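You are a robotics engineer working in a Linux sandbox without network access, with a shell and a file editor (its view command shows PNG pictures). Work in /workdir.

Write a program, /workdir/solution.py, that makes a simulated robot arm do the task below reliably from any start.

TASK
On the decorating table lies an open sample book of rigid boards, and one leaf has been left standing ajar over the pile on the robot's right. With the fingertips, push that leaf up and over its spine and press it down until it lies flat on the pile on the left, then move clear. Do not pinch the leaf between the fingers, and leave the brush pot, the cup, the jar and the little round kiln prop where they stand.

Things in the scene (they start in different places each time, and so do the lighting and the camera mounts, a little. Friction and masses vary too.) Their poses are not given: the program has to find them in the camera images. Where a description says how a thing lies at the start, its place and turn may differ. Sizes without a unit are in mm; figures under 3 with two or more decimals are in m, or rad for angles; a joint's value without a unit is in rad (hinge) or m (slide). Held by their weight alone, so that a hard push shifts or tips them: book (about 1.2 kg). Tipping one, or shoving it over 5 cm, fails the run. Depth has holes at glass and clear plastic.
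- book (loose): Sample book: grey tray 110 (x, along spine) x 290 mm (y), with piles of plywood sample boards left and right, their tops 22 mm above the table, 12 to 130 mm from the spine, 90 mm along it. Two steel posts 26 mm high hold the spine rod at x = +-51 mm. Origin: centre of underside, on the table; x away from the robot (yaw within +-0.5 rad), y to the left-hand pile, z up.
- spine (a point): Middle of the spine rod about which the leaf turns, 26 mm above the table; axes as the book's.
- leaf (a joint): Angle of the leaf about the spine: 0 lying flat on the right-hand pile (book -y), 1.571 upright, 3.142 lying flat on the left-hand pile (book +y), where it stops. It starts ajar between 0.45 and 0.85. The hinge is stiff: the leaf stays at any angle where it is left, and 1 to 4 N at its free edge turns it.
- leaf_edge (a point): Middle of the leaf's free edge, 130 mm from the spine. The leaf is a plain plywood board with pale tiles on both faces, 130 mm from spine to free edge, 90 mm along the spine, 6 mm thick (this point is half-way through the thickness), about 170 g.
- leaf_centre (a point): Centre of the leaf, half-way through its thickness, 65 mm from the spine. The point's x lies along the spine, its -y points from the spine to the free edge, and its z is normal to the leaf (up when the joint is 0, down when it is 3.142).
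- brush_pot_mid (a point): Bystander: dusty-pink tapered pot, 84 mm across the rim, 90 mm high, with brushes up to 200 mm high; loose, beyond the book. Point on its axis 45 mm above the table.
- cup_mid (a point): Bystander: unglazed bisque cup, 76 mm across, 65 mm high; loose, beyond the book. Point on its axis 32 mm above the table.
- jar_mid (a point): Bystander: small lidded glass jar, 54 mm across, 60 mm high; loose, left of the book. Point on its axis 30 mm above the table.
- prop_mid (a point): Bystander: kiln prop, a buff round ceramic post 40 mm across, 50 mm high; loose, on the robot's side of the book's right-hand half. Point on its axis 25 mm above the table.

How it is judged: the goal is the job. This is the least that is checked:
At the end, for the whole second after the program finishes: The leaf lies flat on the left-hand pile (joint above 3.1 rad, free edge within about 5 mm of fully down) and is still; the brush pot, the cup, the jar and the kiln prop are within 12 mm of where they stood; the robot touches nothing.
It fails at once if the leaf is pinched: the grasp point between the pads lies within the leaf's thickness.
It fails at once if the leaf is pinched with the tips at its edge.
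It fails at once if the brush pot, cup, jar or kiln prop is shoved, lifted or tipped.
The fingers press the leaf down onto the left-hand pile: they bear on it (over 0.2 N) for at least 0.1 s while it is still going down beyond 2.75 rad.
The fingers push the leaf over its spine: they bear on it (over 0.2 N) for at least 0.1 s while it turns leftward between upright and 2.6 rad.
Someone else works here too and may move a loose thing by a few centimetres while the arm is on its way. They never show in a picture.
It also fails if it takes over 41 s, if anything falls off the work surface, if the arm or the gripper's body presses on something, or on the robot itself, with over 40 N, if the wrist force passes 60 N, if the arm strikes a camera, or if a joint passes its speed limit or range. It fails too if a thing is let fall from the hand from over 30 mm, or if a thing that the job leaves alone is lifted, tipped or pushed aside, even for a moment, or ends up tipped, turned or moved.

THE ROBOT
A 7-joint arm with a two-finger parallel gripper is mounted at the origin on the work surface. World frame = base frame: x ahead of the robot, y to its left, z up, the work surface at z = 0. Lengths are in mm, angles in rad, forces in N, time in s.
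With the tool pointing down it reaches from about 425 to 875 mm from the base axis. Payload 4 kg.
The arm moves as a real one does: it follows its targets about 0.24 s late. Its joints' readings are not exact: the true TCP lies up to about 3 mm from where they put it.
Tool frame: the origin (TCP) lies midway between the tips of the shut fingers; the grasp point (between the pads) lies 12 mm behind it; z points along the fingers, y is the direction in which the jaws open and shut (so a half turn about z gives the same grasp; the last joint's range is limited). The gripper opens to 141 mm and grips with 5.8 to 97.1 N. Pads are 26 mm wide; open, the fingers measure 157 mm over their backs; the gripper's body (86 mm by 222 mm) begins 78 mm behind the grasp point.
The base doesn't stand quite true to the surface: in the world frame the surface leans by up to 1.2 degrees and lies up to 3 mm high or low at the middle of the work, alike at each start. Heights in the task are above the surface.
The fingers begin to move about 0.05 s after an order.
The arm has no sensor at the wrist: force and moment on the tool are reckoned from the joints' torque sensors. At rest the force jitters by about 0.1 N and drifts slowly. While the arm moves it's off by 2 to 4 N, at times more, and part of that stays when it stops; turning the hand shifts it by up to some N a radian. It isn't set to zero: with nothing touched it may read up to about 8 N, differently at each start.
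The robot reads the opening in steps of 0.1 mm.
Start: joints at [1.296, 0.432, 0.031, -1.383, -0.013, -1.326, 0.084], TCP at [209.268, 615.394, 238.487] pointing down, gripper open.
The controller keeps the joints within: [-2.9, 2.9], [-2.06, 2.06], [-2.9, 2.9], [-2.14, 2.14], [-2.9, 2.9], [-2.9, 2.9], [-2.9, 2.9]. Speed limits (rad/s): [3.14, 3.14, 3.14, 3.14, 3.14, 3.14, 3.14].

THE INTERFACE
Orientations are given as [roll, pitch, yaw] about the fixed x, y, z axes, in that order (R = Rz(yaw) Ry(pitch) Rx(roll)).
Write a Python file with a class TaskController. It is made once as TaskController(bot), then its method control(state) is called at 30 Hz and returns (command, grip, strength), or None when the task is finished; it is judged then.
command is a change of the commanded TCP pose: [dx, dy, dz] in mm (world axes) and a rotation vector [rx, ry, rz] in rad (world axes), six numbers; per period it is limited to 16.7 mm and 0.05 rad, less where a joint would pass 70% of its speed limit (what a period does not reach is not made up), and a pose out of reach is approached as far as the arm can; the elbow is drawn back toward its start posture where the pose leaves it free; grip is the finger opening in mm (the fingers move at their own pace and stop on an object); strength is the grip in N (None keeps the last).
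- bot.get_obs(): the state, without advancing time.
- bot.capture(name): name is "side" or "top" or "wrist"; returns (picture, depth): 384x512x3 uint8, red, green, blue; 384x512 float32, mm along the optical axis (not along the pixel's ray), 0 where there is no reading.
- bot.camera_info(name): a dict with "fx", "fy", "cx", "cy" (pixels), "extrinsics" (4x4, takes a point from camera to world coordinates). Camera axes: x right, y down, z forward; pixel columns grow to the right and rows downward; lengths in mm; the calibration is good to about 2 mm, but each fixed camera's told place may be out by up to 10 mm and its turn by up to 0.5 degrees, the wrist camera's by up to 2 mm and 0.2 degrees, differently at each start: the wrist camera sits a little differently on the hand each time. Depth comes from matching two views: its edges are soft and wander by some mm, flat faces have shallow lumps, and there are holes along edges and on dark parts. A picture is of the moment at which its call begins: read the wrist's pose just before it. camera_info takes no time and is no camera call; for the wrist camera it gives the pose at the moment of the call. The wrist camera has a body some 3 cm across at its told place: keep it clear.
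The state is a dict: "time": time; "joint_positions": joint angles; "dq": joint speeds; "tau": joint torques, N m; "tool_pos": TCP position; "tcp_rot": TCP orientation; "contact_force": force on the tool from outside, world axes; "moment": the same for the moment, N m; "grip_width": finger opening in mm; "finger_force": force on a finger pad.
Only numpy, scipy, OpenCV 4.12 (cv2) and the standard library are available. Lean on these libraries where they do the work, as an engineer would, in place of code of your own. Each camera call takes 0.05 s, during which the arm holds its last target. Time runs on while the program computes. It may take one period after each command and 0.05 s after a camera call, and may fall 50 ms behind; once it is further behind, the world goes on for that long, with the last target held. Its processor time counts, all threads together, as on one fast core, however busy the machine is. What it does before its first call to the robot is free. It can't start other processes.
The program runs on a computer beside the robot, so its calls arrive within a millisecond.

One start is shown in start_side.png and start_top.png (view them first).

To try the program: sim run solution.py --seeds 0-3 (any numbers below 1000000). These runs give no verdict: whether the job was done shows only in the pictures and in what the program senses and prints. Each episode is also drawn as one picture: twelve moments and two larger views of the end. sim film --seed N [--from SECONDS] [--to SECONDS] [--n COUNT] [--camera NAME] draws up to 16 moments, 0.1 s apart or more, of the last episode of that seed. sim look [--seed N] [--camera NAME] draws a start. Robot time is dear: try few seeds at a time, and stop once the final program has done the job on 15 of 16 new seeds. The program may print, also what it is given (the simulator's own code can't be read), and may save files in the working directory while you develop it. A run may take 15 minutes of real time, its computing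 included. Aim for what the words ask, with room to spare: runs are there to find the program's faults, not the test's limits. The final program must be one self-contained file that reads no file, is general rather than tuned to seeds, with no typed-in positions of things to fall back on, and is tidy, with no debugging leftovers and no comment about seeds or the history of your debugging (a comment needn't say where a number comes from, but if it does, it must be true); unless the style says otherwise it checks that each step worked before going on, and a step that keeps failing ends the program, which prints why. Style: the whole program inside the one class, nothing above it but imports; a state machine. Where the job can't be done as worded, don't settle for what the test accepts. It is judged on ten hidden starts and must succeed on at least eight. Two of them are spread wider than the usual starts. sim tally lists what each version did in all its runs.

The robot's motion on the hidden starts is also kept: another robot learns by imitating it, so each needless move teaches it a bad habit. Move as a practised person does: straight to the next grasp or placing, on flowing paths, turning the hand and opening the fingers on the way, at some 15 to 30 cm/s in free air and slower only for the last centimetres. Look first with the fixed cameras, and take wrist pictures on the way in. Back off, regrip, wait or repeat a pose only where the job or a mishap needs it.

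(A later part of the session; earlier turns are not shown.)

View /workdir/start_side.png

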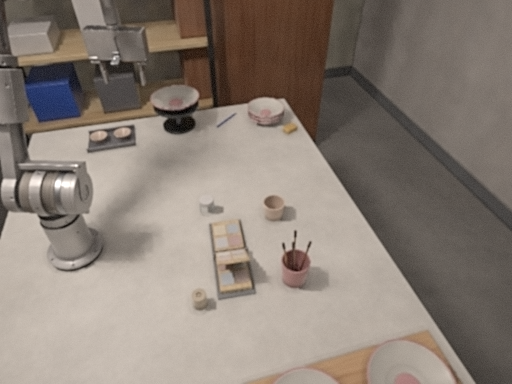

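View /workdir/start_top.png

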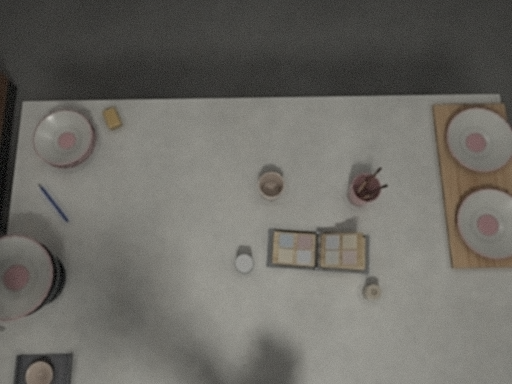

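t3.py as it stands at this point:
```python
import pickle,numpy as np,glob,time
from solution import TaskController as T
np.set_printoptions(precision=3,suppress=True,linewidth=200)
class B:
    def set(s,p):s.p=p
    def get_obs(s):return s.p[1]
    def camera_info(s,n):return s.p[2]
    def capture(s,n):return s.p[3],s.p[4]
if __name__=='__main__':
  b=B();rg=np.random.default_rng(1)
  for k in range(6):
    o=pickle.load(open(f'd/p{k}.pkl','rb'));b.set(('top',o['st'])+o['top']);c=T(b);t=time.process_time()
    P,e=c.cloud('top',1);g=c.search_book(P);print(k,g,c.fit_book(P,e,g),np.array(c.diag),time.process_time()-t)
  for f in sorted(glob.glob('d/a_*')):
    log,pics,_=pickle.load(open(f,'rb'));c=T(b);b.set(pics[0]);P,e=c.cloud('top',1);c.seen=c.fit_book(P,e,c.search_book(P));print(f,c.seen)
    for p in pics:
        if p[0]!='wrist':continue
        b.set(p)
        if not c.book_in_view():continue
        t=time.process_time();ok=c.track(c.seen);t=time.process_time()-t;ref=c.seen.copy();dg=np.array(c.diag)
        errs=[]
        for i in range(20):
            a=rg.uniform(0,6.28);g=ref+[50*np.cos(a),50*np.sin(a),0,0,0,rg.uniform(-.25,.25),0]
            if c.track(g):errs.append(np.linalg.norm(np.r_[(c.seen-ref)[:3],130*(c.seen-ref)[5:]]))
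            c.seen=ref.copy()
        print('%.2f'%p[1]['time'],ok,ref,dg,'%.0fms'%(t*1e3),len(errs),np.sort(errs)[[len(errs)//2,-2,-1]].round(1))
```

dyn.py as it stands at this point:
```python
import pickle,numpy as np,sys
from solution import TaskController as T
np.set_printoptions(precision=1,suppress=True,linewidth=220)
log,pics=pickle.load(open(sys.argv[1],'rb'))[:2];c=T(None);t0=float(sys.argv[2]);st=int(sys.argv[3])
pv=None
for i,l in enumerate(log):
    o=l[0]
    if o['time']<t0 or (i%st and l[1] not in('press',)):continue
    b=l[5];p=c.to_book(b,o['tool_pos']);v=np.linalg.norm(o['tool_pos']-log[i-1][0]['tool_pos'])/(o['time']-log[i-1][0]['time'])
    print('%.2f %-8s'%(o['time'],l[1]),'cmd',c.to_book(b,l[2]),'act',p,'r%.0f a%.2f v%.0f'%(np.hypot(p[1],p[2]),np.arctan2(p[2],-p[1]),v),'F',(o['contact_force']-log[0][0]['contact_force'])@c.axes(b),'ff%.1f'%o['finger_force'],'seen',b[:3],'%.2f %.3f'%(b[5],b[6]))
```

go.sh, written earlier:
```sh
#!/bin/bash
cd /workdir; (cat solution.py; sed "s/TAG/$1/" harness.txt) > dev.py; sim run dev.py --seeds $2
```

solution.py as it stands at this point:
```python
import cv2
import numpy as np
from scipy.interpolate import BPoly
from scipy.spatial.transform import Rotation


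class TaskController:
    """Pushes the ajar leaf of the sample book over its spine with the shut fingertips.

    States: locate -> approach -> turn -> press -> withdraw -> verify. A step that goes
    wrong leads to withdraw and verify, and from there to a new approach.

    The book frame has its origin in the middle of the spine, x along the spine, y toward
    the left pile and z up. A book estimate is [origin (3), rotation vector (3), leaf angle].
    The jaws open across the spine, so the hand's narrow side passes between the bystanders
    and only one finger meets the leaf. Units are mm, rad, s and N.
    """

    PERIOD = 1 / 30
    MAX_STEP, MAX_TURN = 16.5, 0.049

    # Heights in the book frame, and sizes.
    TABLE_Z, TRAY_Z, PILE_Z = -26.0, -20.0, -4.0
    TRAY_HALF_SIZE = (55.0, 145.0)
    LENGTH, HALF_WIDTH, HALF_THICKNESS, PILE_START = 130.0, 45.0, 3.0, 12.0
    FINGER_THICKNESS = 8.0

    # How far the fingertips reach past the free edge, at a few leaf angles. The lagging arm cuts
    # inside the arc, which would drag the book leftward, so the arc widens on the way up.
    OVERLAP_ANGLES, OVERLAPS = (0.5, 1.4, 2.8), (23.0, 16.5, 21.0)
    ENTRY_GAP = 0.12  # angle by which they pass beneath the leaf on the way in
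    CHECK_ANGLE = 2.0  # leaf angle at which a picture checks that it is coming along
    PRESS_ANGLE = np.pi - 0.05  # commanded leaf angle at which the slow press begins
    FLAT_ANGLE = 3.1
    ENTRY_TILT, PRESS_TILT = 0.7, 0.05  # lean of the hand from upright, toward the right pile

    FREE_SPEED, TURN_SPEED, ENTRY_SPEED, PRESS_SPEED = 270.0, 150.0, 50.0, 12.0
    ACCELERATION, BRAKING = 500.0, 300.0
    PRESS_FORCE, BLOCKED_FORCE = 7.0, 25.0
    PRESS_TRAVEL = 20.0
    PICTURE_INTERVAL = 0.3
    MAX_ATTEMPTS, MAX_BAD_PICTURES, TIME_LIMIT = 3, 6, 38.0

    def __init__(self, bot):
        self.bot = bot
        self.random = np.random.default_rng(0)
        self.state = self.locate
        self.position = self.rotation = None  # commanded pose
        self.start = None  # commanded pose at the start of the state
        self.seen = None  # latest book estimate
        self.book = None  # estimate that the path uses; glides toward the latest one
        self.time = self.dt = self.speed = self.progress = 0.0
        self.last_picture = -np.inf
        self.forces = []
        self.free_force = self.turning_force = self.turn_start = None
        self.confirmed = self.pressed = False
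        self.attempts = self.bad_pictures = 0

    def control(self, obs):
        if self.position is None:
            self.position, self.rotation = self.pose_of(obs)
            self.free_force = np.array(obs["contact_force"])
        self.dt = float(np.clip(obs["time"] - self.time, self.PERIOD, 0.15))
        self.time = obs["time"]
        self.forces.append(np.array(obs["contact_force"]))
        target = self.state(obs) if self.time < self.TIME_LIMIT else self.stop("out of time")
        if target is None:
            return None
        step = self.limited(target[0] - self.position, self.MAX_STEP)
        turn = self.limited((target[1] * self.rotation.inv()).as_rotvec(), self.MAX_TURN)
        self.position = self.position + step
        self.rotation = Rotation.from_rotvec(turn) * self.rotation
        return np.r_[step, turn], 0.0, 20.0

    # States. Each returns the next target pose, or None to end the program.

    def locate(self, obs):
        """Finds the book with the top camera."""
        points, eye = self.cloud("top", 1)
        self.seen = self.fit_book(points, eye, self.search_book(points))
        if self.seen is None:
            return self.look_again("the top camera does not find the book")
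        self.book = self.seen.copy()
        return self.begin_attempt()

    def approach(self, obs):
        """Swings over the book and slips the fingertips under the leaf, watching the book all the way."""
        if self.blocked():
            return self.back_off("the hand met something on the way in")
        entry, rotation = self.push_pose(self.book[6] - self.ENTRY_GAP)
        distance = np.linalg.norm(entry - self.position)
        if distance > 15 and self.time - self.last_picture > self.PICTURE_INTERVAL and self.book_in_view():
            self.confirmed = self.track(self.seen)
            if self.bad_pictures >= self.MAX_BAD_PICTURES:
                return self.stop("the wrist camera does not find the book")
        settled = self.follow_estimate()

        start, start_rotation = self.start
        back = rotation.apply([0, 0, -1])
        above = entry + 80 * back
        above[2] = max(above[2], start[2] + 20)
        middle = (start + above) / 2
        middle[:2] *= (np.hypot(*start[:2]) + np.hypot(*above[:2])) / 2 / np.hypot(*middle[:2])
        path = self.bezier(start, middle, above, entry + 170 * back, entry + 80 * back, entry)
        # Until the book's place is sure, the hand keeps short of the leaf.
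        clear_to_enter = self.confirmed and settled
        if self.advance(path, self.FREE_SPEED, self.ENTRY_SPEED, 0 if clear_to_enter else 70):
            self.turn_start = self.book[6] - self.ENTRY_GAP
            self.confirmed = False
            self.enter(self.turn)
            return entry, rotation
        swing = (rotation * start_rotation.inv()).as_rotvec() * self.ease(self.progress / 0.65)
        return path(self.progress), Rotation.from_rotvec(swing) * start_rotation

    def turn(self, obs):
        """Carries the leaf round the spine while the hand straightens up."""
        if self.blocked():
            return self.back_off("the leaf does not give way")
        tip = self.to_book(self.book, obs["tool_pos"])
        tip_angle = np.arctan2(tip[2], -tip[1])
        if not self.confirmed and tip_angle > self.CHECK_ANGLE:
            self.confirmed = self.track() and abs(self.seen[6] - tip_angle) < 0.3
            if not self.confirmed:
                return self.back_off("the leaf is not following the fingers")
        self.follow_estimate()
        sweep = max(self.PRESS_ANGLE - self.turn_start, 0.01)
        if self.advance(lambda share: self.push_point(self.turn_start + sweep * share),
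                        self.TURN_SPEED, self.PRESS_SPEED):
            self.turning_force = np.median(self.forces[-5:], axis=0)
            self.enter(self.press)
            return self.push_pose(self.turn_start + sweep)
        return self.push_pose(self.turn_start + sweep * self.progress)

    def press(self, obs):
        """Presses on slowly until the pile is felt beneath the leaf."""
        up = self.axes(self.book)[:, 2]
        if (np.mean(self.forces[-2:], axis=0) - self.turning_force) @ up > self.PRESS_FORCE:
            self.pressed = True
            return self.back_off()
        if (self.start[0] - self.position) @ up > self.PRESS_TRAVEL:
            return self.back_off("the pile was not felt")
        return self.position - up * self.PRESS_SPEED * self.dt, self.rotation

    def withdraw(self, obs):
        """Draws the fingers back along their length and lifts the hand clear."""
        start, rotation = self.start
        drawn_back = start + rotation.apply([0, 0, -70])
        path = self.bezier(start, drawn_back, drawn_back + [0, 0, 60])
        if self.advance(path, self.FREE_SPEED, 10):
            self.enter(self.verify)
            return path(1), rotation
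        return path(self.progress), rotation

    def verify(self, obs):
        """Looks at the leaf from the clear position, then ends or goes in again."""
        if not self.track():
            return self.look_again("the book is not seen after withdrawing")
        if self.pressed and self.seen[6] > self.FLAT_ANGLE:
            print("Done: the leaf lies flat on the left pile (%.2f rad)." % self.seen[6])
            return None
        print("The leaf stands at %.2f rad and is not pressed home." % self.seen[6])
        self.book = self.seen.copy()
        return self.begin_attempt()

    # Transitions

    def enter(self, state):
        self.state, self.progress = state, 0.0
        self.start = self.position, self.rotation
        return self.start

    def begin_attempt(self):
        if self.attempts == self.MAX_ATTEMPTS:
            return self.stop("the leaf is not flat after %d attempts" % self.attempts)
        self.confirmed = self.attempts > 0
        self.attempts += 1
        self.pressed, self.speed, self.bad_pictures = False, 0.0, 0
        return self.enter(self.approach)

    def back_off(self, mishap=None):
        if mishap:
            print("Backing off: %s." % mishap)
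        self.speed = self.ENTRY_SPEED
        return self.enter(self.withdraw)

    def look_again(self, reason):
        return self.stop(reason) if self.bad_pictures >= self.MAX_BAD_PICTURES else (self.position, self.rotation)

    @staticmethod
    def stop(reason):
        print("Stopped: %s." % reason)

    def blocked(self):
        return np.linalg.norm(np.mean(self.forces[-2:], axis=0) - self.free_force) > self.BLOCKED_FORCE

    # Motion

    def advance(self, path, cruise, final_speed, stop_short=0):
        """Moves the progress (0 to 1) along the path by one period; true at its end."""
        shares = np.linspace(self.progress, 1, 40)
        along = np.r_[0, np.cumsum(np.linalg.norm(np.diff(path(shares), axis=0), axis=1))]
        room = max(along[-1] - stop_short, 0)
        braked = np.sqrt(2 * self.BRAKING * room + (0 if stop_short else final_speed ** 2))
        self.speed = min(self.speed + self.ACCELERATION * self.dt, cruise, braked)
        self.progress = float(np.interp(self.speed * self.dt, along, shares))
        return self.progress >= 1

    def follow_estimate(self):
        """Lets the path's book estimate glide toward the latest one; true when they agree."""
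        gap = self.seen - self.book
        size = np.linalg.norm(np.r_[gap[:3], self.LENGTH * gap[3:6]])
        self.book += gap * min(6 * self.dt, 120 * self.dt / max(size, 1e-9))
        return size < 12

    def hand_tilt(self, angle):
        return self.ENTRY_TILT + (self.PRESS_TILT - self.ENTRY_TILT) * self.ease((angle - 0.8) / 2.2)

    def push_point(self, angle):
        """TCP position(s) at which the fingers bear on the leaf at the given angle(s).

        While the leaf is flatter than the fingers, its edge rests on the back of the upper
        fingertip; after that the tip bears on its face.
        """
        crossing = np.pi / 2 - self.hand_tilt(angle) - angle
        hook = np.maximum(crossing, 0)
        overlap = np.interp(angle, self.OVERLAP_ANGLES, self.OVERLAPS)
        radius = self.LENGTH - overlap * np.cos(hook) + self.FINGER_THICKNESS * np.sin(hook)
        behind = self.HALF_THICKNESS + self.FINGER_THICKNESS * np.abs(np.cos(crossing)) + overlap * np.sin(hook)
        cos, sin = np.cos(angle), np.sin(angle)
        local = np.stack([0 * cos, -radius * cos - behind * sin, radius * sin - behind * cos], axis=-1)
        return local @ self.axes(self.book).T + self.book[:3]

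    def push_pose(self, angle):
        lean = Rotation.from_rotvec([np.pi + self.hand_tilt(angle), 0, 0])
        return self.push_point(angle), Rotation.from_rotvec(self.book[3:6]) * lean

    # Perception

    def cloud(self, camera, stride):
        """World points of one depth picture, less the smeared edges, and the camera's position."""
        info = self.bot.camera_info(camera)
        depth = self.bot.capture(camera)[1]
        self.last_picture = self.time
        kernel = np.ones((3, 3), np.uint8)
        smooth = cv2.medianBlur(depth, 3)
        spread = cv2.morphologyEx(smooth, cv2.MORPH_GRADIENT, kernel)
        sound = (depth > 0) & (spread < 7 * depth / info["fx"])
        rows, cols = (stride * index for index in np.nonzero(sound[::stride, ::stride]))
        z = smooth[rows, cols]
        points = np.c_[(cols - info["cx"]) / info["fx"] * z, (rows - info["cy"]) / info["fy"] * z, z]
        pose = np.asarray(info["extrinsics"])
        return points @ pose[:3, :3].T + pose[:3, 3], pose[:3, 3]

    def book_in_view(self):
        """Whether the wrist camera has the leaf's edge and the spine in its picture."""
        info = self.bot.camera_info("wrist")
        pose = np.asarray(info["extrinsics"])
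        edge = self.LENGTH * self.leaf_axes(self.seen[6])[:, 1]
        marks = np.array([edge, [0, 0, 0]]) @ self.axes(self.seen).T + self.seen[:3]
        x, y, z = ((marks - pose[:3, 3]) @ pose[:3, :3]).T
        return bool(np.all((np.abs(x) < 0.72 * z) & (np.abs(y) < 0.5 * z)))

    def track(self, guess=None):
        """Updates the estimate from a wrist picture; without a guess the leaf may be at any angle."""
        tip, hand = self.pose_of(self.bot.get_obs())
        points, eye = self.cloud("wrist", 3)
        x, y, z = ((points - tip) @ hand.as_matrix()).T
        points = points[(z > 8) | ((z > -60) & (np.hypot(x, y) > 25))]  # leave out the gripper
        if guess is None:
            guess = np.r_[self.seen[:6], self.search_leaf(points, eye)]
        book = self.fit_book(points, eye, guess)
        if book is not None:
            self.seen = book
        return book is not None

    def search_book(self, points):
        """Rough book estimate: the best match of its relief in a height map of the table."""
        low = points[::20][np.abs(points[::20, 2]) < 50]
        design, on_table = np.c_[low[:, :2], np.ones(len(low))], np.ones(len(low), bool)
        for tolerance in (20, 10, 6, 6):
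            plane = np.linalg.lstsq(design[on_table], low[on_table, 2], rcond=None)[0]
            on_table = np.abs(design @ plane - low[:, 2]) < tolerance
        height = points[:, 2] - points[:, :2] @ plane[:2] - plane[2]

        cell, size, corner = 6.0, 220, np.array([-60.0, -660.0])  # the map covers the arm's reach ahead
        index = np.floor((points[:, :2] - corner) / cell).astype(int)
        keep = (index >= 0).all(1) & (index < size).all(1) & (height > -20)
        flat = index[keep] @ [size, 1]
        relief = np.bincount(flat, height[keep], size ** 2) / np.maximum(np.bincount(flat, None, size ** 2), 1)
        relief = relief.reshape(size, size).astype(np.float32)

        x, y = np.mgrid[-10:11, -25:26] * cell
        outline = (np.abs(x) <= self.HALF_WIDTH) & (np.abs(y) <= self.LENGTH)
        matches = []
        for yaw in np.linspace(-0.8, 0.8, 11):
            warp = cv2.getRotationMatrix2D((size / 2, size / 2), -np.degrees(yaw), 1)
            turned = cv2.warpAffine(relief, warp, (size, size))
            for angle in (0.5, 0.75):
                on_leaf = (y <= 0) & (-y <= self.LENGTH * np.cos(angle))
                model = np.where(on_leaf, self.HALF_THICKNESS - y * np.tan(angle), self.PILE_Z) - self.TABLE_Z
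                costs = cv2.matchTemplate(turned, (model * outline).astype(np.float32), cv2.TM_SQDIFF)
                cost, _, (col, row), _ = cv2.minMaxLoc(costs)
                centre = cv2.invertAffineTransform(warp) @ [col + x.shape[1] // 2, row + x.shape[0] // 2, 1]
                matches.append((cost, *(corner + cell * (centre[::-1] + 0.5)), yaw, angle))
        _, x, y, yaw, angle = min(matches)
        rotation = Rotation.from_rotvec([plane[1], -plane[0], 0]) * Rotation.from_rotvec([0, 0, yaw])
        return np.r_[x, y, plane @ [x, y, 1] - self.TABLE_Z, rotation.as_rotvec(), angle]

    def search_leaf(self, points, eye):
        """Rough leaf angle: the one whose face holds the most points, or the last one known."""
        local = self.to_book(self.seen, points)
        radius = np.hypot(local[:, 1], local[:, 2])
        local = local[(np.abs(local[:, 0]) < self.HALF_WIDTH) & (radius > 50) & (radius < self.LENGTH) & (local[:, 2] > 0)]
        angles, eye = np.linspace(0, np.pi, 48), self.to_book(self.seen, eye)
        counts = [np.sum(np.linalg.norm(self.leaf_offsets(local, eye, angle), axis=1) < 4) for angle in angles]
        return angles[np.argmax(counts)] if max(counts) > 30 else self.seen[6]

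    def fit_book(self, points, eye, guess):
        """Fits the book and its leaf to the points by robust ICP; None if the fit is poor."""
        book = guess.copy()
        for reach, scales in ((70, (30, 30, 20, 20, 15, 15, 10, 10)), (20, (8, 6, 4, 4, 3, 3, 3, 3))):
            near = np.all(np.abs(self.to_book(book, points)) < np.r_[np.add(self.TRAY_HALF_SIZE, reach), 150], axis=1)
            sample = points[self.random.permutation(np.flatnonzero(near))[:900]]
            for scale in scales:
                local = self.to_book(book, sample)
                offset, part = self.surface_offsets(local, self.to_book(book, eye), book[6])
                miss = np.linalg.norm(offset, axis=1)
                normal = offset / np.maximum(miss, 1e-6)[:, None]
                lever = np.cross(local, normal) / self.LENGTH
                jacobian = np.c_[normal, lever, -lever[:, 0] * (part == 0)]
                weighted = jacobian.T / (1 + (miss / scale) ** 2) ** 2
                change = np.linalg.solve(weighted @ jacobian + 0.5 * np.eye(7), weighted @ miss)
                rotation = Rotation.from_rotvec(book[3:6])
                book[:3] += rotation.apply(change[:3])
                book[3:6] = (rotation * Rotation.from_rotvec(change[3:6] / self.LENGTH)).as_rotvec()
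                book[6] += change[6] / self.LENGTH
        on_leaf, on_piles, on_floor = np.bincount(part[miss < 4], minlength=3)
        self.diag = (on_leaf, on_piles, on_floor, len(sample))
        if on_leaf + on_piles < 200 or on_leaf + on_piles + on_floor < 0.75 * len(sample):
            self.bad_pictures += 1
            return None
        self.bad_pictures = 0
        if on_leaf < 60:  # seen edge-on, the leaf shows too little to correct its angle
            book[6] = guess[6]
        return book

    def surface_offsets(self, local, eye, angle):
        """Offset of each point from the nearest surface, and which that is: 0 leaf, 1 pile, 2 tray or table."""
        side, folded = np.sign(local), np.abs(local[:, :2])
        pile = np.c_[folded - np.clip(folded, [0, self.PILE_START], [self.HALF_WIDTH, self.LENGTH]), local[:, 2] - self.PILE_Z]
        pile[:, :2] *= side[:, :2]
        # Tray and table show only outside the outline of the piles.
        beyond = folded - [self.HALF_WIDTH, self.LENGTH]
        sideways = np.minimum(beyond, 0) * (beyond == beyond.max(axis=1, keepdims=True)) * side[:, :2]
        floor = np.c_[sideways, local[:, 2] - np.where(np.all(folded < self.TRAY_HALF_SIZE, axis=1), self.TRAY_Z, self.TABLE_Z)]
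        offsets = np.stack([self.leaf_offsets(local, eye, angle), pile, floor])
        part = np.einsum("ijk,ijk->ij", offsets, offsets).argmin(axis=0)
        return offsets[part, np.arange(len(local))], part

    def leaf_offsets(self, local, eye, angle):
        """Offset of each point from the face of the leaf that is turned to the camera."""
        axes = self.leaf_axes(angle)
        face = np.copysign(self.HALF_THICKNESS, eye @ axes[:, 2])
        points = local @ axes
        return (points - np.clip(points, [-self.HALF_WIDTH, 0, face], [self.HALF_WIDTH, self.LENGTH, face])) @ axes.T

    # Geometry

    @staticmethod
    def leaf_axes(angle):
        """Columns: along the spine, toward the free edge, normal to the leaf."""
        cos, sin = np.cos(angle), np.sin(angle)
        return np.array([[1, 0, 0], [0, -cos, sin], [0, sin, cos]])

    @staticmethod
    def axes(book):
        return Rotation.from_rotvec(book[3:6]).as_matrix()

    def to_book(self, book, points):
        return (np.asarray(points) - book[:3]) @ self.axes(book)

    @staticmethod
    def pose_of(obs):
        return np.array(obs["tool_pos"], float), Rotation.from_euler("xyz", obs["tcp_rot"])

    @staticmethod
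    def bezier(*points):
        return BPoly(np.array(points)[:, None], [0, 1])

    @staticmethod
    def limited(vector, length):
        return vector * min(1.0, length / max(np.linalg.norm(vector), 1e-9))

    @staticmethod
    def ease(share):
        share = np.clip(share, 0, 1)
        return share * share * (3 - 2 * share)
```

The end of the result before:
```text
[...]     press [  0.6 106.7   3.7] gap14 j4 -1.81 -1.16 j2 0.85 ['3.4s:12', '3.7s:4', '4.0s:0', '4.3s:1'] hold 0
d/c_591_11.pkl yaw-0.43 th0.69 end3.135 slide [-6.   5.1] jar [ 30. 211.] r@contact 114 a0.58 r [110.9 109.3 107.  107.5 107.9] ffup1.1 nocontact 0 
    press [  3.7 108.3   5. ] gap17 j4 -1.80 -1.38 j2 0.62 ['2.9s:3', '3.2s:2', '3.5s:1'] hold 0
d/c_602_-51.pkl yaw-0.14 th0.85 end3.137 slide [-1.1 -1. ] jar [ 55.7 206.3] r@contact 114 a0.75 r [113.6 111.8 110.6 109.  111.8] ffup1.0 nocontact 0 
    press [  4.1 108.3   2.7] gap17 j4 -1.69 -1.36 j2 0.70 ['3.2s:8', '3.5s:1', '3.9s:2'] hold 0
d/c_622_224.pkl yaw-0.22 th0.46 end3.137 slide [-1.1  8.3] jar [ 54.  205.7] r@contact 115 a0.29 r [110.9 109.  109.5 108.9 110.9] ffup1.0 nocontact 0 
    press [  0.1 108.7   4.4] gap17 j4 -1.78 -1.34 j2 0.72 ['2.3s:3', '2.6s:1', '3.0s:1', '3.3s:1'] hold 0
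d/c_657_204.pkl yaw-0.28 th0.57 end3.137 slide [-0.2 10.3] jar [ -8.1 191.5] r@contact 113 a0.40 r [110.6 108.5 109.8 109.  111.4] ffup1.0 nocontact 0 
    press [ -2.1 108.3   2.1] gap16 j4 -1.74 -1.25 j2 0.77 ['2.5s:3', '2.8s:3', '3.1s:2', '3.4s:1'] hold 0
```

```bash
cd /workdir; cat > t6.py <<'E'
from t3 import *
import sys
from scipy.spatial.transform import Rotation as R
np.set_printoptions(precision=1,suppress=True,linewidth=220)
for f in sys.argv[1:]:
    log,pics=pickle.load(open(f,'rb'));c=T(None);print(f)
    ref=[l for l in log if l[1]=='approach'][-1][5]
    t=np.array([l[0]['time'] for l in log]);C=c.to_book(ref,[l[2] for l in log]);tc=np.r_[t[1:]-1/30,t[-1]]
    for l in [l for l in log if l[1]=='turn'][4:50:2]:
        o=l[0];p=c.to_book(ref,o['tool_pos']);d=np.array([np.interp(o['time']-.26,tc,C[:,k]) for k in range(3)])
        M=c.axes(ref).T@R.from_euler('xyz',o['tcp_rot']).as_matrix()
        print('%.2f'%o['time'],p,'r%.1f a%.2f'%(np.hypot(*p[1:]),np.arctan2(p[2],-p[1])),'rc %.1f'%np.hypot(*d[1:]),'err',p-d,'tilt %.2f'%np.arctan2(M[1,2],-M[2,2]),'ff%.2f'%o['finger_force'],(o['contact_force']-log[0][0]['contact_force'])@c.axes(ref),(o['dq']*100).round())
E
python3 t6.py d/c_657_204.pkl d/c_622_224.pkl d/c_602_-51.pkl
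```

```text
d/c_657_204.pkl
3.78 [   0.2 -117.    40.3] r123.8 a0.33 rc 118.7 err [-0.4 -3.5  5.7] tilt 0.70 ff0.00 [-0.4 -4.4 -1.6] [ 3.  3. 16. -6.  2. 17.  0.]
3.85 [  -1.  -111.5   38.6] r118.0 a0.33 rc 114.9 err [-1.3 -0.9  7.4] tilt 0.70 ff0.00 [-0.5 -3.6 -0.2] [ 4. -1. 13. -2.  0. 11. 11.]
3.92 [  -1.7 -106.8   38.4] r113.5 a0.35 rc 113.7 err [-1.9  1.8  5.1] tilt 0.70 ff0.00 [-0.7 -3.6 -1.9] [-1. -6. 11. -2. -6.  7. 18.]
3.98 [  -1.3 -104.7   41.8] r112.7 a0.38 rc 112.8 err [-1.4  1.1  2.5] tilt 0.70 ff0.00 [ 0.1 -2.4 -2.6] [ -1. -14.  10.   0.  -9.   4.  24.]
4.05 [  -1.1 -102.9   46.8] r113.1 a0.43 rc 112.1 err [-1.2 -1.3 -0.4] tilt 0.70 ff1.02 [-1.5 -4.2 -5.2] [ -1. -17.  10.   0. -11.   1.  28.]
4.12 [  -0.8 -101.    53.3] r114.2 a0.49 rc 111.4 err [-0.9 -4.7 -2.5] tilt 0.70 ff1.01 [-1.  -4.3 -3.8] [  4. -18.   5.   2. -13.   1.  32.]
4.18 [ -0.5 -97.9  59.9] r114.8 a0.55 rc 110.8 err [-0.5 -7.4 -4. ] tilt 0.69 ff1.07 [-0.7 -5.2 -4.2] [ 10. -18.   7.   5. -14.   1.  36.]
4.25 [ -0.6 -91.8  67. ] r113.7 a0.63 rc 110.4 err [-0.6 -7.8 -4.6] tilt 0.69 ff1.22 [-0.8 -5.5 -3.8] [ 16. -18.   8.   7. -18.   3.  42.]
4.32 [ -0.6 -84.8  74.1] r112.6 a0.72 rc 110.4 err [-0.6 -7.6 -4.9] tilt 0.68 ff1.18 [-2.5 -5.3 -2.9] [ 21. -18.   7.   9. -24.   5.  50.]
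4.38 [ -0.7 -77.2  80.7] r111.7 a0.81 rc 111.0 err [-0.7 -7.1 -5.4] tilt 0.67 ff1.16 [-0.4 -5.  -4.9] [ 27. -17.   5.  11. -30.   8.  57.]
4.45 [ -0.8 -69.3  86.7] r111.0 a0.90 rc 111.7 err [-0.8 -6.8 -5.9] tilt 0.66 ff1.29 [ 0.5 -4.  -4.5] [ 33. -15.   2.  13. -37.   9.  65.]
4.52 [ -0.9 -61.6  91.9] r110.7 a0.98 rc 112.3 err [-0.9 -7.3 -6.4] tilt 0.64 ff1.27 [-0.6 -5.8 -3.2] [ 38. -14.  -0.  16. -44.  10.  73.]
4.58 [ -1.  -53.2  96.6] r110.3 a1.07 rc 112.9 err [-1.  -7.6 -6.7] tilt 0.62 ff1.23 [-0.9 -5.3 -4.4] [ 44. -11.  -1.  19. -49.  11.  79.]
4.65 [ -1.1 -44.  100.4] r109.7 a1.16 rc 113.5 err [-1.1 -7.5 -7. ] tilt 0.59 ff1.18 [ 0.6 -4.5 -4.3] [ 48.  -7.  -2.  21. -55.  11.  85.]
4.72 [ -1.3 -34.5 103.4] r109.0 a1.25 rc 113.9 err [-1.3 -7.5 -7.3] tilt 0.56 ff1.13 [ 0.7 -5.6 -1.7] [ 52.  -3.  -5.  24. -60.   9.  89.]
4.78 [ -1.4 -24.9 105.3] r108.2 a1.34 rc 113.6 err [-1.4 -7.8 -7. ] tilt 0.53 ff1.09 [ 0.4 -6.3 -1.4] [ 55.   1.  -6.  26. -65.   7.  93.]
4.85 [ -1.7 -15.  107.5] r108.6 a1.43 rc 113.3 err [-1.7 -7.8 -5.5] tilt 0.50 ff1.05 [-0.4 -5.8 -3.9] [ 57.   0.  -7.  28. -67.   3.  95.]
4.92 [ -1.7  -4.4 109.7] r109.7 a1.53 rc 113.0 err [-1.7 -7.2 -3.3] tilt 0.47 ff0.96 [ 0.8 -5.5 -1.5] [ 58.   8.  -9.  31. -69.  -0.  95.]
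4.98 [ -2.    5.4 109.7] r109.9 a1.62 rc 112.7 err [-2.  -7.3 -2.3] tilt 0.43 ff0.97 [-0.2 -5.7  0.4] [ 57.  13. -10.  34. -69.  -8.  94.]
5.05 [ -1.7  15.6 109. ] r110.1 a1.71 rc 112.4 err [-1.7 -7.  -1.1] tilt 0.40 ff0.96 [-0.9 -6.   2.1] [ 56.  19.  -9.  35. -68.  -5.  92.]
5.12 [ -1.3  25.5 106.9] r109.9 a1.81 rc 112.1 err [-1.3 -6.7 -0.5] tilt 0.36 ff0.94 [-0.6 -4.9  3.2] [ 54.  23.  -9.  36. -67. -10.  88.]
5.18 [ -1.1  35.  103.7] r109.5 a1.90 rc 111.8 err [-1.1 -6.5 -0. ] tilt 0.32 ff0.90 [-0.5 -4.4  1.9] [ 51.  26.  -9.  36. -64. -13.  83.]
5.25 [-1.1 44.2 99.7] r109.1 a1.99 rc 111.5 err [-1.1 -6.3  0.3] tilt 0.29 ff0.86 [-0.6 -4.9  3.1] [ 47.  29.  -8.  37. -60. -15.  77.]
d/c_622_224.pkl
3.72 [  -0.7 -122.6   28.6] r125.9 a0.23 rc 120.8 err [-0.4 -3.9  5.9] tilt 0.70 ff0.00 [ 2.7 -3.8 -0.7] [ 3.  5. 17. -3.  1. 14.  0.]
3.78 [  -1.6 -116.4   27.2] r119.5 a0.23 rc 117.1 err [-1.4 -0.9  8.1] tilt 0.70 ff0.00 [ 2.1 -3.2  0.1] [-0. -1. 16. -0.  0.  5. 11.]
3.85 [  -1.6 -113.2   27.1] r116.4 a0.23 rc 115.7 err [-1.5  0.5  5.8] tilt 0.70 ff0.00 [ 2.2 -5.2 -1.1] [-1. -4. 11. -1. -9.  4. 18.]
3.92 [  -1.7 -110.9   30.2] r115.0 a0.27 rc 114.6 err [-1.6  0.3  2.6] tilt 0.70 ff0.00 [ 3.8 -4.6 -2.4] [ -1. -14.  10.  -0. -10.   1.  25.]
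3.98 [  -1.8 -109.2   35.5] r114.8 a0.31 rc 113.3 err [-1.7 -1.7 -0.3] tilt 0.70 ff1.04 [ 3.3 -4.1 -4. ] [ -1. -18.  10.  -0. -12.  -0.  28.]
4.05 [  -1.3 -107.5   42.2] r115.5 a0.37 rc 112.3 err [-1.2 -4.6 -2.6] tilt 0.70 ff1.07 [ 2.2 -4.1 -3.5] [ -1. -20.   9.   1. -12.   0.  31.]
4.12 [  -0.3 -105.1   49.4] r116.1 a0.44 rc 111.5 err [-0.3 -7.2 -4. ] tilt 0.69 ff1.12 [ 1.8 -6.4 -3.3] [  7. -20.   8.   3. -12.  -1.  33.]
4.18 [  0.1 -99.5  57. ] r114.6 a0.52 rc 110.9 err [ 0.1 -7.2 -4.6] tilt 0.69 ff1.28 [ 2.1 -6.  -3.6] [ 11. -20.  11.   5. -13.   0.  36.]
4.25 [  0.2 -92.6  64.8] r113.0 a0.61 rc 110.5 err [ 0.2 -6.7 -4.7] tilt 0.69 ff1.19 [ 2.6 -5.3 -2.5] [ 15. -19.   8.   6. -15.   0.  42.]
4.32 [ -0.2 -85.8  72.3] r112.2 a0.70 rc 110.3 err [-0.2 -6.7 -4.6] tilt 0.69 ff1.13 [ 4.3 -4.4 -3.9] [ 20. -19.   6.   8. -21.   2.  48.]
4.38 [ -0.4 -78.9  79.1] r111.7 a0.79 rc 110.9 err [-0.4 -6.7 -5. ] tilt 0.68 ff1.16 [ 3.2 -5.1 -2.8] [ 26. -19.   4.   9. -27.   7.  55.]
4.45 [ -0.6 -71.6  85.2] r111.3 a0.87 rc 111.5 err [-0.6 -6.9 -5.6] tilt 0.66 ff1.37 [ 2.9 -4.3 -3.2] [ 32. -18.   3.  11. -34.  10.  63.]
4.52 [ -0.8 -64.   90.7] r111.0 a0.96 rc 112.1 err [-0.8 -7.4 -6.1] tilt 0.65 ff1.34 [ 3.2 -5.9 -4. ] [ 38. -16.   1.  13. -40.  11.  71.]
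4.58 [ -0.9 -56.   95.6] r110.8 a1.04 rc 112.7 err [-0.9 -7.9 -6.4] tilt 0.62 ff1.29 [ 4.1 -6.3 -3. ] [ 43. -14.  -1.  16. -46.  12.  78.]
4.65 [ -1.  -47.4  99.6] r110.3 a1.13 rc 113.3 err [-1.  -8.3 -6.7] tilt 0.60 ff1.24 [ 2.9 -4.8 -3.8] [ 48. -10.  -2.  18. -52.  13.  84.]
4.72 [ -1.1 -38.5 102.7] r109.7 a1.21 rc 113.9 err [-1.1 -8.7 -7.2] tilt 0.57 ff1.20 [ 3.3 -6.  -3.3] [ 52.  -7.  -4.  20. -57.  12.  89.]
4.78 [ -1.1 -29.2 105. ] r109.0 a1.30 rc 113.7 err [-1.1 -9.2 -6.9] tilt 0.54 ff1.15 [ 3.6 -6.  -1.7] [ 55.  -2.  -5.  23. -62.  11.  93.]
4.85 [ -1.  -19.5 106.5] r108.2 a1.39 rc 113.4 err [-1.  -9.4 -6.5] tilt 0.51 ff1.09 [ 2.9 -5.6 -1.9] [ 58.   0.  -5.  24. -67.  10.  96.]
4.92 [ -1.1  -9.4 108.5] r108.9 a1.48 rc 113.1 err [-1.1 -9.4 -4.6] tilt 0.48 ff1.03 [ 1.4 -6.  -1.5] [ 60.   2.  -7.  28. -68.   4.  97.]
4.98 [ -1.    1.3 109.5] r109.5 a1.58 rc 112.8 err [-1.  -8.6 -2.9] tilt 0.44 ff0.99 [ 3.3 -6.8 -0.4] [ 59.  10.  -6.  30. -70.   3.  97.]
5.05 [ -1.3  12.5 109. ] r109.7 a1.68 rc 112.5 err [-1.3 -7.3 -1.7] tilt 0.41 ff0.94 [ 2.9 -3.9  2.3] [ 59.  15.  -8.  32. -68.  -5.  96.]
5.12 [ -1.5  22.4 107.6] r109.9 a1.78 rc 112.2 err [-1.5 -7.1 -0.7] tilt 0.37 ff0.94 [ 2.3 -4.8  3.3] [ 57.  20.  -9.  32. -68.  -4.  91.]
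5.18 [ -1.3  32.  104.7] r109.4 a1.87 rc 111.9 err [-1.3 -6.9 -0.2] tilt 0.33 ff0.90 [ 2.3 -4.   2.7] [ 54.  24.  -9.  33. -65.  -8.  87.]
d/c_602_-51.pkl
4.47 [  0.6 -96.   72.9] r120.5 a0.65 rc 116.9 err [ 0.6 -0.4  5.7] tilt 0.70 ff0.00 [ 0.4 -3.1 -0.6] [ -4.  -1.  15. -14.  -0.  17.   6.]
4.53 [  0.4 -92.7  69.8] r116.0 a0.65 rc 112.2 err [ 0.4 -0.2  6.3] tilt 0.70 ff0.00 [ 1.2 -3.1  1.2] [ -3.  -1.  15. -12.  -3.  14.  10.]
4.60 [ -0.7 -89.2  69. ] r112.7 a0.66 rc 110.7 err [-0.6  0.5  4. ] tilt 0.70 ff0.00 [ 0.1 -3.8 -0.5] [ -1. -11.  13. -11.  -5.   9.  15.]
4.67 [ -0.8 -85.9  72.3] r112.3 a0.70 rc 110.5 err [-0.8 -0.7  2. ] tilt 0.70 ff0.00 [ 1.6 -2.7 -0.4] [  1. -19.  12. -10.  -7.   9.  20.]
4.73 [ -0.7 -83.   77.5] r113.6 a0.75 rc 110.3 err [-0.7 -4.2  0.3] tilt 0.69 ff1.02 [ 1.3 -3.  -3.4] [  4. -23.   9. -12. -12.  14.  25.]
4.80 [ -1.1 -79.8  82.7] r114.9 a0.80 rc 110.9 err [-1.1 -7.8 -1.7] tilt 0.68 ff1.07 [ 0.6 -4.2 -4.7] [ 17. -27.   4. -13. -12.  13.  30.]
4.87 [ -1.2 -72.4  88.8] r114.5 a0.89 rc 111.5 err [-1.2 -8.  -2.3] tilt 0.66 ff1.23 [-0.8 -5.5 -2.1] [ 24. -29.   8. -13. -17.  15.  34.]
4.93 [ -1.  -63.6  94.4] r113.8 a0.98 rc 112.1 err [-1.  -7.2 -2.5] tilt 0.65 ff1.21 [-0.  -5.2 -1.1] [ 29. -29.   7. -14. -19.  21.  39.]
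5.00 [ -0.7 -54.   99.3] r113.1 a1.07 rc 112.7 err [-0.7 -6.1 -2.8] tilt 0.63 ff1.17 [-0.7 -5.  -1.5] [ 34. -30.   6. -15. -23.  25.  43.]
5.07 [ -0.5 -44.2 103.4] r112.5 a1.17 rc 113.3 err [-0.5 -5.4 -3.1] tilt 0.60 ff1.11 [-0.4 -4.9 -2.9] [ 39. -29.   1. -16. -27.  30.  47.]
5.13 [ -0.5 -35.1 106.4] r112.0 a1.25 rc 113.9 err [-0.5 -5.6 -3.6] tilt 0.57 ff1.10 [-0.2 -5.2 -2.9] [ 43. -28.  -0. -16. -31.  32.  52.]
5.20 [ -0.6 -25.3 108.7] r111.6 a1.34 rc 113.7 err [-0.6 -5.6 -3.2] tilt 0.54 ff1.08 [-0.6 -5.8  0.8] [ 48. -26.  -0. -16. -34.  35.  56.]
5.27 [ -0.4 -14.8 110.2] r111.2 a1.44 rc 113.4 err [-0.4 -5.1 -2.8] tilt 0.51 ff1.06 [-0.1 -5.   0.2] [ 52. -24.  -1. -15. -38.  36.  60.]
5.33 [ -0.3  -4.1 110.8] r110.8 a1.53 rc 113.1 err [-0.3 -4.4 -2.3] tilt 0.48 ff1.02 [-0.5 -4.2  2. ] [ 56. -21.  -3. -15. -42.  38.  64.]
5.40 [ -0.3   6.1 110.3] r110.5 a1.63 rc 112.8 err [-0.3 -4.2 -2. ] tilt 0.44 ff0.99 [ 0.4 -5.   2.3] [ 58. -17.  -4. -14. -46.  39.  68.]
5.47 [ -0.3  16.  108.9] r110.1 a1.72 rc 112.5 err [-0.3 -4.2 -1.8] tilt 0.41 ff0.96 [-0.3 -5.8  2.7] [ 60. -13.  -5. -13. -48.  38.  70.]
5.53 [ -0.3  25.8 106.6] r109.7 a1.81 rc 112.2 err [-0.3 -4.  -1.6] tilt 0.37 ff0.93 [ 0.2 -5.2  2.5] [ 61.  -9.  -6. -12. -50.  37.  72.]
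5.60 [ -0.3  35.4 103.4] r109.3 a1.90 rc 111.9 err [-0.3 -3.9 -1.3] tilt 0.33 ff0.89 [ 1.  -3.4  3.6] [ 61.  -5.  -7. -11. -52.  35.  73.]
5.67 [-0.3 44.6 99.4] r109.0 a1.99 rc 111.6 err [-0.3 -3.7 -1.1] tilt 0.29 ff0.86 [-0.2 -3.8  3.9] [ 61.  -1.  -7. -10. -52.  33.  73.]
5.78 [-0.4 59.4 92.1] r109.6 a2.14 rc 111.0 err [-0.4 -3.7  0.7] tilt 0.23 ff0.75 [-0.3 -6.3  0.1] [ 55.   1.  -8.  -8. -47.  28.  64.]
5.85 [-0.  67.5 88.4] r111.2 a2.22 rc 110.7 err [-0.  -3.5  3.4] tilt 0.21 ff0.71 [ 1.1 -4.5 -0.3] [ 49.   5.  -7.  -6. -42.  24.  58.]
5.92 [-0.1 74.  82.9] r111.1 a2.30 rc 110.4 err [-0.1 -4.1  4.9] tilt 0.18 ff0.75 [ 0.5 -5.5  3.6] [ 46.  12.  -8.  -6. -35.  24.  59.]
5.98 [-0.2 81.5 75.4] r111.0 a2.39 rc 110.4 err [-0.2 -0.1  1.1] tilt 0.15 ff0.70 [ 0.6 -4.5  2.3] [ 48.  16.  -6.  -7. -41.  27.  54.]
```

```bash
cd /workdir; sed -i 's/(0.5, 1.4, 2.8), (23.0, 16.5, 21.0)/(0.55, 1.35, 2.6), (26.0, 15.0, 21.0)/' solution.py; ./go.sh d 5-12 | grep -v drawn; python3 rep.py d/d_*
```

```text
seed 5: ran (9.12 s)
  peaks (forces smoothed over 0.04 s; joint_speed as a share of its limit): {'wrist_N': 21.36, 'joint_speed': 0.31}
  printed:
    Done: the leaf lies flat on the left pile (3.14 rad).
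    saved d_620_221
seed 6: ran (9.6 s)
  peaks (forces smoothed over 0.04 s; joint_speed as a share of its limit): {'wrist_N': 18.13, 'joint_speed': 0.23}
  printed:
    Done: the leaf lies flat on the left pile (3.14 rad).
    saved d_606_-51
seed 7: ran (9.25 s)
  peaks (forces smoothed over 0.04 s; joint_speed as a share of its limit): {'wrist_N': 18.91, 'joint_speed': 0.3}
  printed:
    Done: the leaf lies flat on the left pile (3.14 rad).
    saved d_654_195
seed 8: ran (8.8 s, 0.07 s of it while the program computed)
  peaks (forces smoothed over 0.04 s; joint_speed as a share of its limit): {'wrist_N': 21.7, 'joint_speed': 0.35}
  printed:
    Done: the leaf lies flat on the left pile (3.14 rad).
    saved d_401_116
seed 9: ran (9.85 s)
  peaks (forces smoothed over 0.04 s; joint_speed as a share of its limit): {'wrist_N': 14.05, 'joint_speed': 0.2}
  printed:
    Done: the leaf lies flat on the left pile (3.14 rad).
    saved d_676_14
seed 10: ran (9.97 s)
  peaks (forces smoothed over 0.04 s; joint_speed as a share of its limit): {'wrist_N': 17.03, 'joint_speed': 0.24}
  printed:
    Done: the leaf lies flat on the left pile (3.14 rad).
    saved d_593_-156
seed 11: ran (9.12 s)
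  peaks (forces smoothed over 0.04 s; joint_speed as a share of its limit): {'wrist_N': 23.62, 'joint_speed': 0.35}
  printed:
    Done: the leaf lies flat on the left pile (3.14 rad).
    saved d_561_88
seed 12: ran (9.15 s)
  peaks (forces smoothed over 0.04 s; joint_speed as a share of its limit): {'wrist_N': 18.73, 'joint_speed': 0.33}
  printed:
    Done: the leaf lies flat on the left pile (3.14 rad).
    saved d_597_156
8 run
d/d_401_116.pkl yaw0.29 th0.80 end3.137 slide [-0.1 -5.2] jar [-36.2 204.7] r@contact 110 a0.68 r [112.2 112.7 111.1 108.2 108.9] ffup1.0 nocontact 0 
    press [ -4.5 110.    2.6] gap18 j4 -2.13 -1.38 j2 0.53 ['2.0s:9', '2.4s:3', '2.7s:2', '3.0s:3', '3.3s:1'] hold 0
d/d_561_88.pkl yaw-0.48 th0.51 end3.137 slide [-4.1 -3.7] jar [-30.2 181.1] r@contact 111 a0.33 r [108.9 108.6 108.4 106.5 103.8] ffup1.0 nocontact 0 
    press [  0.6 111.5   4.8] gap15 j4 -1.98 -1.38 j2 0.64 ['2.6s:6', '2.9s:3', '3.2s:2', '3.5s:1'] hold 0
d/d_593_-156.pkl yaw-0.36 th0.65 end3.137 slide [-5.4 -4.9] jar [ 25.6 204.3] r@contact 110 a0.49 r [113.9 113.8 111.  108.4 109.6] ffup1.0 nocontact 0 
    press [  2.4 107.    5.5] gap14 j4 -1.71 -1.38 j2 0.73 ['3.6s:4', '3.9s:1', '4.2s:1'] hold 0
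d/d_597_156.pkl yaw-0.33 th0.59 end3.137 slide [-1.5 -4.2] jar [-30.  190.5] r@contact 112 a0.43 r [110.6 109.3 109.  106.8 104.5] ffup1.0 nocontact 0 
    press [ -1.5 108.6   3.1] gap16 j4 -1.87 -1.38 j2 0.67 ['2.4s:10', '2.7s:1', '3.0s:1', '3.4s:0'] hold 0
d/d_606_-51.pkl yaw-0.15 th0.85 end3.137 slide [ 1.7 -1.6] jar [ 52.8 206.5] r@contact 113 a0.75 r [113.6 112.9 111.4 109.  111.6] ffup1.0 nocontact 0 
    press [  1.6 108.    2.6] gap16 j4 -1.69 -1.35 j2 0.69 ['3.2s:5', '3.5s:1', '3.9s:0'] hold 0
d/d_620_221.pkl yaw-0.22 th0.47 end3.136 slide [0.8 6.7] jar [ 56.2 206.6] r@contact 112 a0.28 r [111.4 109.9 110.2 108.9 109.7] ffup1.0 nocontact 0 
    press [  0.  109.5   4.4] gap17 j4 -1.80 -1.34 j2 0.72 ['2.3s:4', '2.6s:2', '3.0s:3', '3.3s:1'] hold 0
d/d_654_195.pkl yaw-0.28 th0.57 end3.135 slide [-1.2  0.6] jar [ -7.8 191.9] r@contact 110 a0.39 r [111.3 109.9 110.6 109.2 108.4] ffup1.0 nocontact 0 
    press [ -2.  109.    2.1] gap15 j4 -1.74 -1.27 j2 0.76 ['2.5s:3', '2.8s:0', '3.1s:1', '3.4s:1'] hold 0
d/d_676_14.pkl yaw0.25 th0.73 end3.138 slide [ 1.8 -2.5] jar [ 34.9 210.3] r@contact 109 a0.60 r [115.1 114.5 112.5 110.1 114. ] ffup1.0 nocontact 0 
    press [ -1.8 107.1   1.4] gap13 j4 -1.60 -0.87 j2 0.93 ['3.2s:11', '3.5s:1', '3.8s:2', '4.1s:1'] hold 0
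```

```bash
cd /workdir; cat > kin.py <<'E'
import pickle,glob,numpy as np
from scipy.spatial.transform import Rotation as R
from scipy.optimize import least_squares
AX=np.array([[0,0,1],[0,1,0],[0,0,1],[0,-1,0],[0,0,1],[0,-1,0],[0,0,1.]])
def rot(a,q):
    K=np.array([[0,-a[2],a[1]],[a[2],0,-a[0]],[-a[1],a[0],0]]);return np.eye(3)+np.sin(q)*K+(1-np.cos(q))*K@K
def fk(q,par,jac=False):
    M=np.eye(3);p=np.zeros(3);O=[];Z=[]
    for i in range(7):
        O.append(p);Z.append(M@(AX[i]*SG[i]));M=M@rot(AX[i]*SG[i],q[i]);p=p+M@par[i]
    M=M@T0
    if jac:return p,M,np.vstack([np.cross(Z,p-np.array(O)).T,np.array(Z).T]),O
    return p,M
SG=np.ones(7);T0=np.eye(3)
if __name__=='__main__':
    D=[l[0] for f in glob.glob('d/d_*') for l in pickle.load(open(f,'rb'))[0][::12]]
    import itertools
    for s in itertools.product([1,-1],repeat=3):
        SG[[2,4,6]]=s
        E=R.from_matrix([fk(o['joint_positions'],np.zeros((7,3)))[1].T@R.from_euler('xyz',o['tcp_rot']).as_matrix() for o in D])
        e=(E*E.mean().inv()).magnitude().max()
        if e<.02:print(s,e,E.mean().as_rotvec());break
    T0=E.mean().as_matrix()
    r=least_squares(lambda x:np.r_[np.concatenate([fk(o['joint_positions'],x.reshape(7,3))[0]-o['tool_pos'] for o in D]),x*1e-3],np.zeros(21))
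    print(r.x.reshape(7,3).round(1),abs(r.fun).max());pickle.dump((SG,T0,r.x.reshape(7,3)),open('kin.pkl','wb'))
E
python3 kin.py; python3 dyn.py d/d_401_116.pkl 3 4 | cut -c1-140 | head -32
python3 - <<'E'
import pickle,numpy as np
l=pickle.load(open('/workdir/d/d_401_116.pkl','rb'))[0]
for x in l[::10]:print('%.1f'%x[0]['time'],x[1],np.hypot(*x[0]['tool_pos'][:2]).round(),x[0]['tool_pos'][2].round(),x[0]['joint_positions'].round(2))
E
```

```text
(1, 1, 1) 8.10574627493353e-16 [ 1.02311450e-16 -0.00000000e+00  3.14159265e+00]
[[  0.   36.3 242.8]
 [ -0.   36.3 256.6]
 [  0.  -33.9 256.6]
 [ -0.  -33.9 222. ]
 [  0.  -26.3 222. ]
 [ -0.  -26.3 180.9]
 [ -0.    0.  180.9]] 0.2565848919161141
3.12 approach cmd [  -1.  -121.5   90.1] act [  -3.  -138.   146.3] r201 a0.81 v192 F [0.9 2.3 0.2] ff0.0 seen [401.6 119.9  21.2] 0.28 0.79
3.25 approach cmd [  -0.4 -108.9   73.7] act [  -3.2 -136.8  120.8] r183 a0.72 v210 F [-0.3  1.7  0.1] ff0.0 seen [401.6 119.9  21.2] 0.28 0
3.43 approach cmd [ -0.1 -95.9  58.2] act [  -2.9 -121.9   90.2] r152 a0.64 v155 F [-1.1  2.8  0.3] ff0.0 seen [401.1 119.2  21.4] 0.29 0.79
3.57 turn     cmd [ -0.  -90.6  60. ] act [  -1.9 -111.2   74.9] r134 a0.59 v142 F [-0.4  1.2  0.3] ff0.0 seen [401.1 119.2  21.4] 0.29 0.79
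3.70 turn     cmd [ -0.  -79.9  73.9] act [  -1.2 -100.2   64.9] r119 a0.57 v89 F [0.5 2.2 0.8] ff0.0 seen [401.1 119.2  21.4] 0.29 0.797
3.83 turn     cmd [ -0.  -66.6  88.9] act [ -1.  -89.9  65.1] r111 a0.63 v86 F [-0.2  1.3 -1.3] ff0.0 seen [401.1 119.2  21.4] 0.29 0.797
3.97 turn     cmd [ -0.  -51.  101.3] act [ -1.  -82.2  75. ] r111 a0.74 v103 F [-0.7 -0.4 -4. ] ff1.1 seen [401.1 119.2  21.4] 0.29 0.797
4.10 turn     cmd [  0.  -33.2 110.5] act [ -0.8 -68.8  87.8] r112 a0.91 v137 F [-0.4  1.  -4.4] ff1.3 seen [401.1 119.2  21.4] 0.29 0.797
4.23 turn     cmd [  0.  -13.5 113.7] act [ -0.6 -53.5  99.2] r113 a1.08 v145 F [-0.8  0.5 -3.2] ff1.2 seen [401.1 119.2  21.4] 0.29 0.797
4.37 turn     cmd [  0.    6.5 113.5] act [ -0.5 -35.8 107.1] r113 a1.25 v145 F [-1.6  0.4 -2.4] ff1.1 seen [401.1 119.2  21.4] 0.29 0.797
4.50 turn     cmd [  0.   26.1 109.7] act [ -0.6 -16.7 110.8] r112 a1.42 v147 F [ 0.2 -0.3 -1.4] ff1.0 seen [401.1 119.2  21.4] 0.29 0.797
4.63 turn     cmd [  0.   44.8 102.6] act [ -0.7   3.  111. ] r111 a1.60 v149 F [-0.1  0.7  1.3] ff1.0 seen [401.1 119.2  21.4] 0.29 0.797
4.77 turn     cmd [ 0.  61.9 92.2] act [ -0.8  22.5 107.7] r110 a1.78 v147 F [-0.6  0.9  3. ] ff0.9 seen [401.1 119.2  21.4] 0.29 0.797
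4.90 turn     cmd [ 0.  76.8 78.9] act [ -0.9  40.7 100.7] r109 a1.96 v147 F [0.5 0.8 3.4] ff0.8 seen [401.1 119.2  21.4] 0.29 0.797
5.08 turn     cmd [ 0.9 93.4 57.1] act [ 2.3 64.3 88.2] r109 a2.20 v132 F [0.4 1.9 1. ] ff0.7 seen [398.9 117.6  20.8] 0.29 2.079
5.22 turn     cmd [  0.4 102.   39.1] act [ 2.3 77.7 75.9] r109 a2.37 v159 F [0.5 1.4 2.9] ff0.7 seen [398.9 117.6  20.8] 0.29 2.079
5.35 turn     cmd [  0.1 106.6  23.4] act [ 1.3 92.6 59.2] r110 a2.57 v168 F [0.2 2.1 1. ] ff0.6 seen [398.9 117.6  20.8] 0.29 2.079
5.48 turn     cmd [  0.1 108.3  12.9] act [  0.7 102.   42.3] r110 a2.75 v135 F [0.5 2.2 1.5] ff0.5 seen [398.9 117.6  20.8] 0.29 2.079
5.62 turn     cmd [  0.  108.7   8.5] act [  0.6 106.8  28.1] r110 a2.88 v99 F [0.  2.9 1. ] ff0.5 seen [398.9 117.6  20.8] 0.29 2.079
5.65 press    cmd [  0.  108.7   8.1] act [  0.6 107.5  25.2] r110 a2.91 v90 F [0.2 3.6 2.4] ff0.5 seen [398.9 117.6  20.8] 0.29 2.079
5.68 press    cmd [  0.  108.7   7.7] act [  0.6 108.   22.5] r110 a2.94 v84 F [0.9 4.2 0.7] ff0.5 seen [398.9 117.6  20.8] 0.29 2.079
5.72 press    cmd [  0.  108.7   7.2] act [  0.5 108.4  20. ] r110 a2.96 v75 F [0.3 3.7 1.1] ff0.5 seen [398.9 117.6  20.8] 0.29 2.079
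5.75 press    cmd [  0.  108.7   6.8] act [  0.4 108.7  17.8] r110 a2.98 v65 F [0.4 4.1 1.6] ff0.5 seen [398.9 117.6  20.8] 0.29 2.079
5.78 press    cmd [  0.  108.7   6.4] act [  0.3 108.8  15.9] r110 a3.00 v57 F [0.9 3.6 1.8] ff0.5 seen [398.9 117.6  20.8] 0.29 2.079
5.82 press    cmd [  0.  108.7   6. ] act [  0.1 108.9  14.3] r110 a3.01 v49 F [0.1 3.7 1.8] ff0.5 seen [398.9 117.6  20.8] 0.29 2.079
5.85 press    cmd [  0.  108.7   5.6] act [ -0.1 108.8  12.9] r110 a3.02 v42 F [0.4 3.8 1.6] ff0.5 seen [398.9 117.6  20.8] 0.29 2.079
5.88 press    cmd [  0.  108.7   5.2] act [ -0.2 108.8  11.7] r109 a3.03 v37 F [-0.8  4.7  1.8] ff0.5 seen [398.9 117.6  20.8] 0.29 2.079
5.92 press    cmd [  0.  108.7   4.8] act [ -0.3 108.6  10.7] r109 a3.04 v32 F [-0.5  4.3  2.5] ff0.5 seen [398.9 117.6  20.8] 0.29 2.079
5.95 press    cmd [  0.  108.7   4.4] act [ -0.4 108.5   9.8] r109 a3.05 v28 F [0.9 4.3 3.4] ff0.5 seen [398.9 117.6  20.8] 0.29 2.079
5.98 press    cmd [  0.  108.7   4. ] act [ -0.4 108.5   9. ] r109 a3.06 v24 F [0.  4.4 2.2] ff0.5 seen [398.9 117.6  20.8] 0.29 2.079
6.02 press    cmd [  0.  108.7   3.6] act [ -0.5 108.4   8.2] r109 a3.07 v22 F [-0.3  4.3  2.4] ff0.5 seen [398.9 117.6  20.8] 0.29 2.079
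6.05 press    cmd [  0.  108.7   3.2] act [ -0.5 108.3   7.6] r109 a3.07 v20 F [-0.9  3.3  1.7] ff0.6 seen [398.9 117.6  20.8] 0.29 2.079
0.0 locate 651.0 238.0 [ 1.29  0.43  0.03 -1.38 -0.01 -1.32  0.09]
0.5 approach 643.0 241.0 [ 1.29  0.42  0.03 -1.4  -0.01 -1.32  0.06]
0.8 approach 607.0 242.0 [ 1.22  0.35 -0.01 -1.49  0.02 -1.29 -0.02]
1.1 approach 560.0 244.0 [ 1.11  0.26 -0.07 -1.61  0.07 -1.25 -0.15]
1.4 approach 514.0 246.0 [ 0.99  0.19 -0.13 -1.7   0.15 -1.23 -0.28]
1.8 approach 477.0 245.0 [ 0.83  0.14 -0.21 -1.76  0.24 -1.24 -0.44]
2.2 approach 446.0 242.0 [ 0.59  0.15 -0.31 -1.78  0.37 -1.31 -0.63]
2.5 approach 425.0 230.0 [ 0.32  0.23 -0.38 -1.77  0.51 -1.41 -0.8 ]
2.9 approach 432.0 202.0 [ 0.01  0.39 -0.39 -1.72  0.62 -1.53 -0.92]
3.3 approach 434.0 130.0 [-0.12  0.51 -0.32 -1.76  0.66 -1.45 -1.01]
3.7 turn 428.0 86.0 [-0.13  0.53 -0.25 -1.84  0.68 -1.34 -1.02]
4.0 turn 423.0 103.0 [-0.1   0.47 -0.22 -1.87  0.67 -1.32 -0.95]
4.4 turn 418.0 128.0 [ 0.02  0.33 -0.2  -1.93  0.62 -1.24 -0.78]
4.7 turn 417.0 131.0 [ 0.23  0.21 -0.17 -2.    0.5  -1.08 -0.5 ]
5.1 turn 421.0 109.0 [ 0.49  0.17 -0.13 -2.08  0.3  -0.9  -0.11]
5.4 turn 427.0 71.0 [ 0.71  0.23 -0.18 -2.12  0.18 -0.77  0.13]
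5.8 press 429.0 38.0 [ 0.83  0.31 -0.25 -2.13  0.19 -0.69  0.15]
6.1 press 428.0 27.0 [ 0.85  0.34 -0.28 -2.13  0.21 -0.67  0.13]
6.4 press 428.0 23.0 [ 0.86  0.35 -0.29 -2.13  0.22 -0.66  0.12]
6.8 withdraw 424.0 27.0 [ 0.87  0.34 -0.3  -2.13  0.22 -0.68  0.12]
7.1 withdraw 426.0 79.0 [ 0.91  0.25 -0.33 -2.08  0.17 -0.8   0.17]
7.4 withdraw 425.0 128.0 [ 0.93  0.18 -0.35 -2.03  0.13 -0.92  0.22]
```

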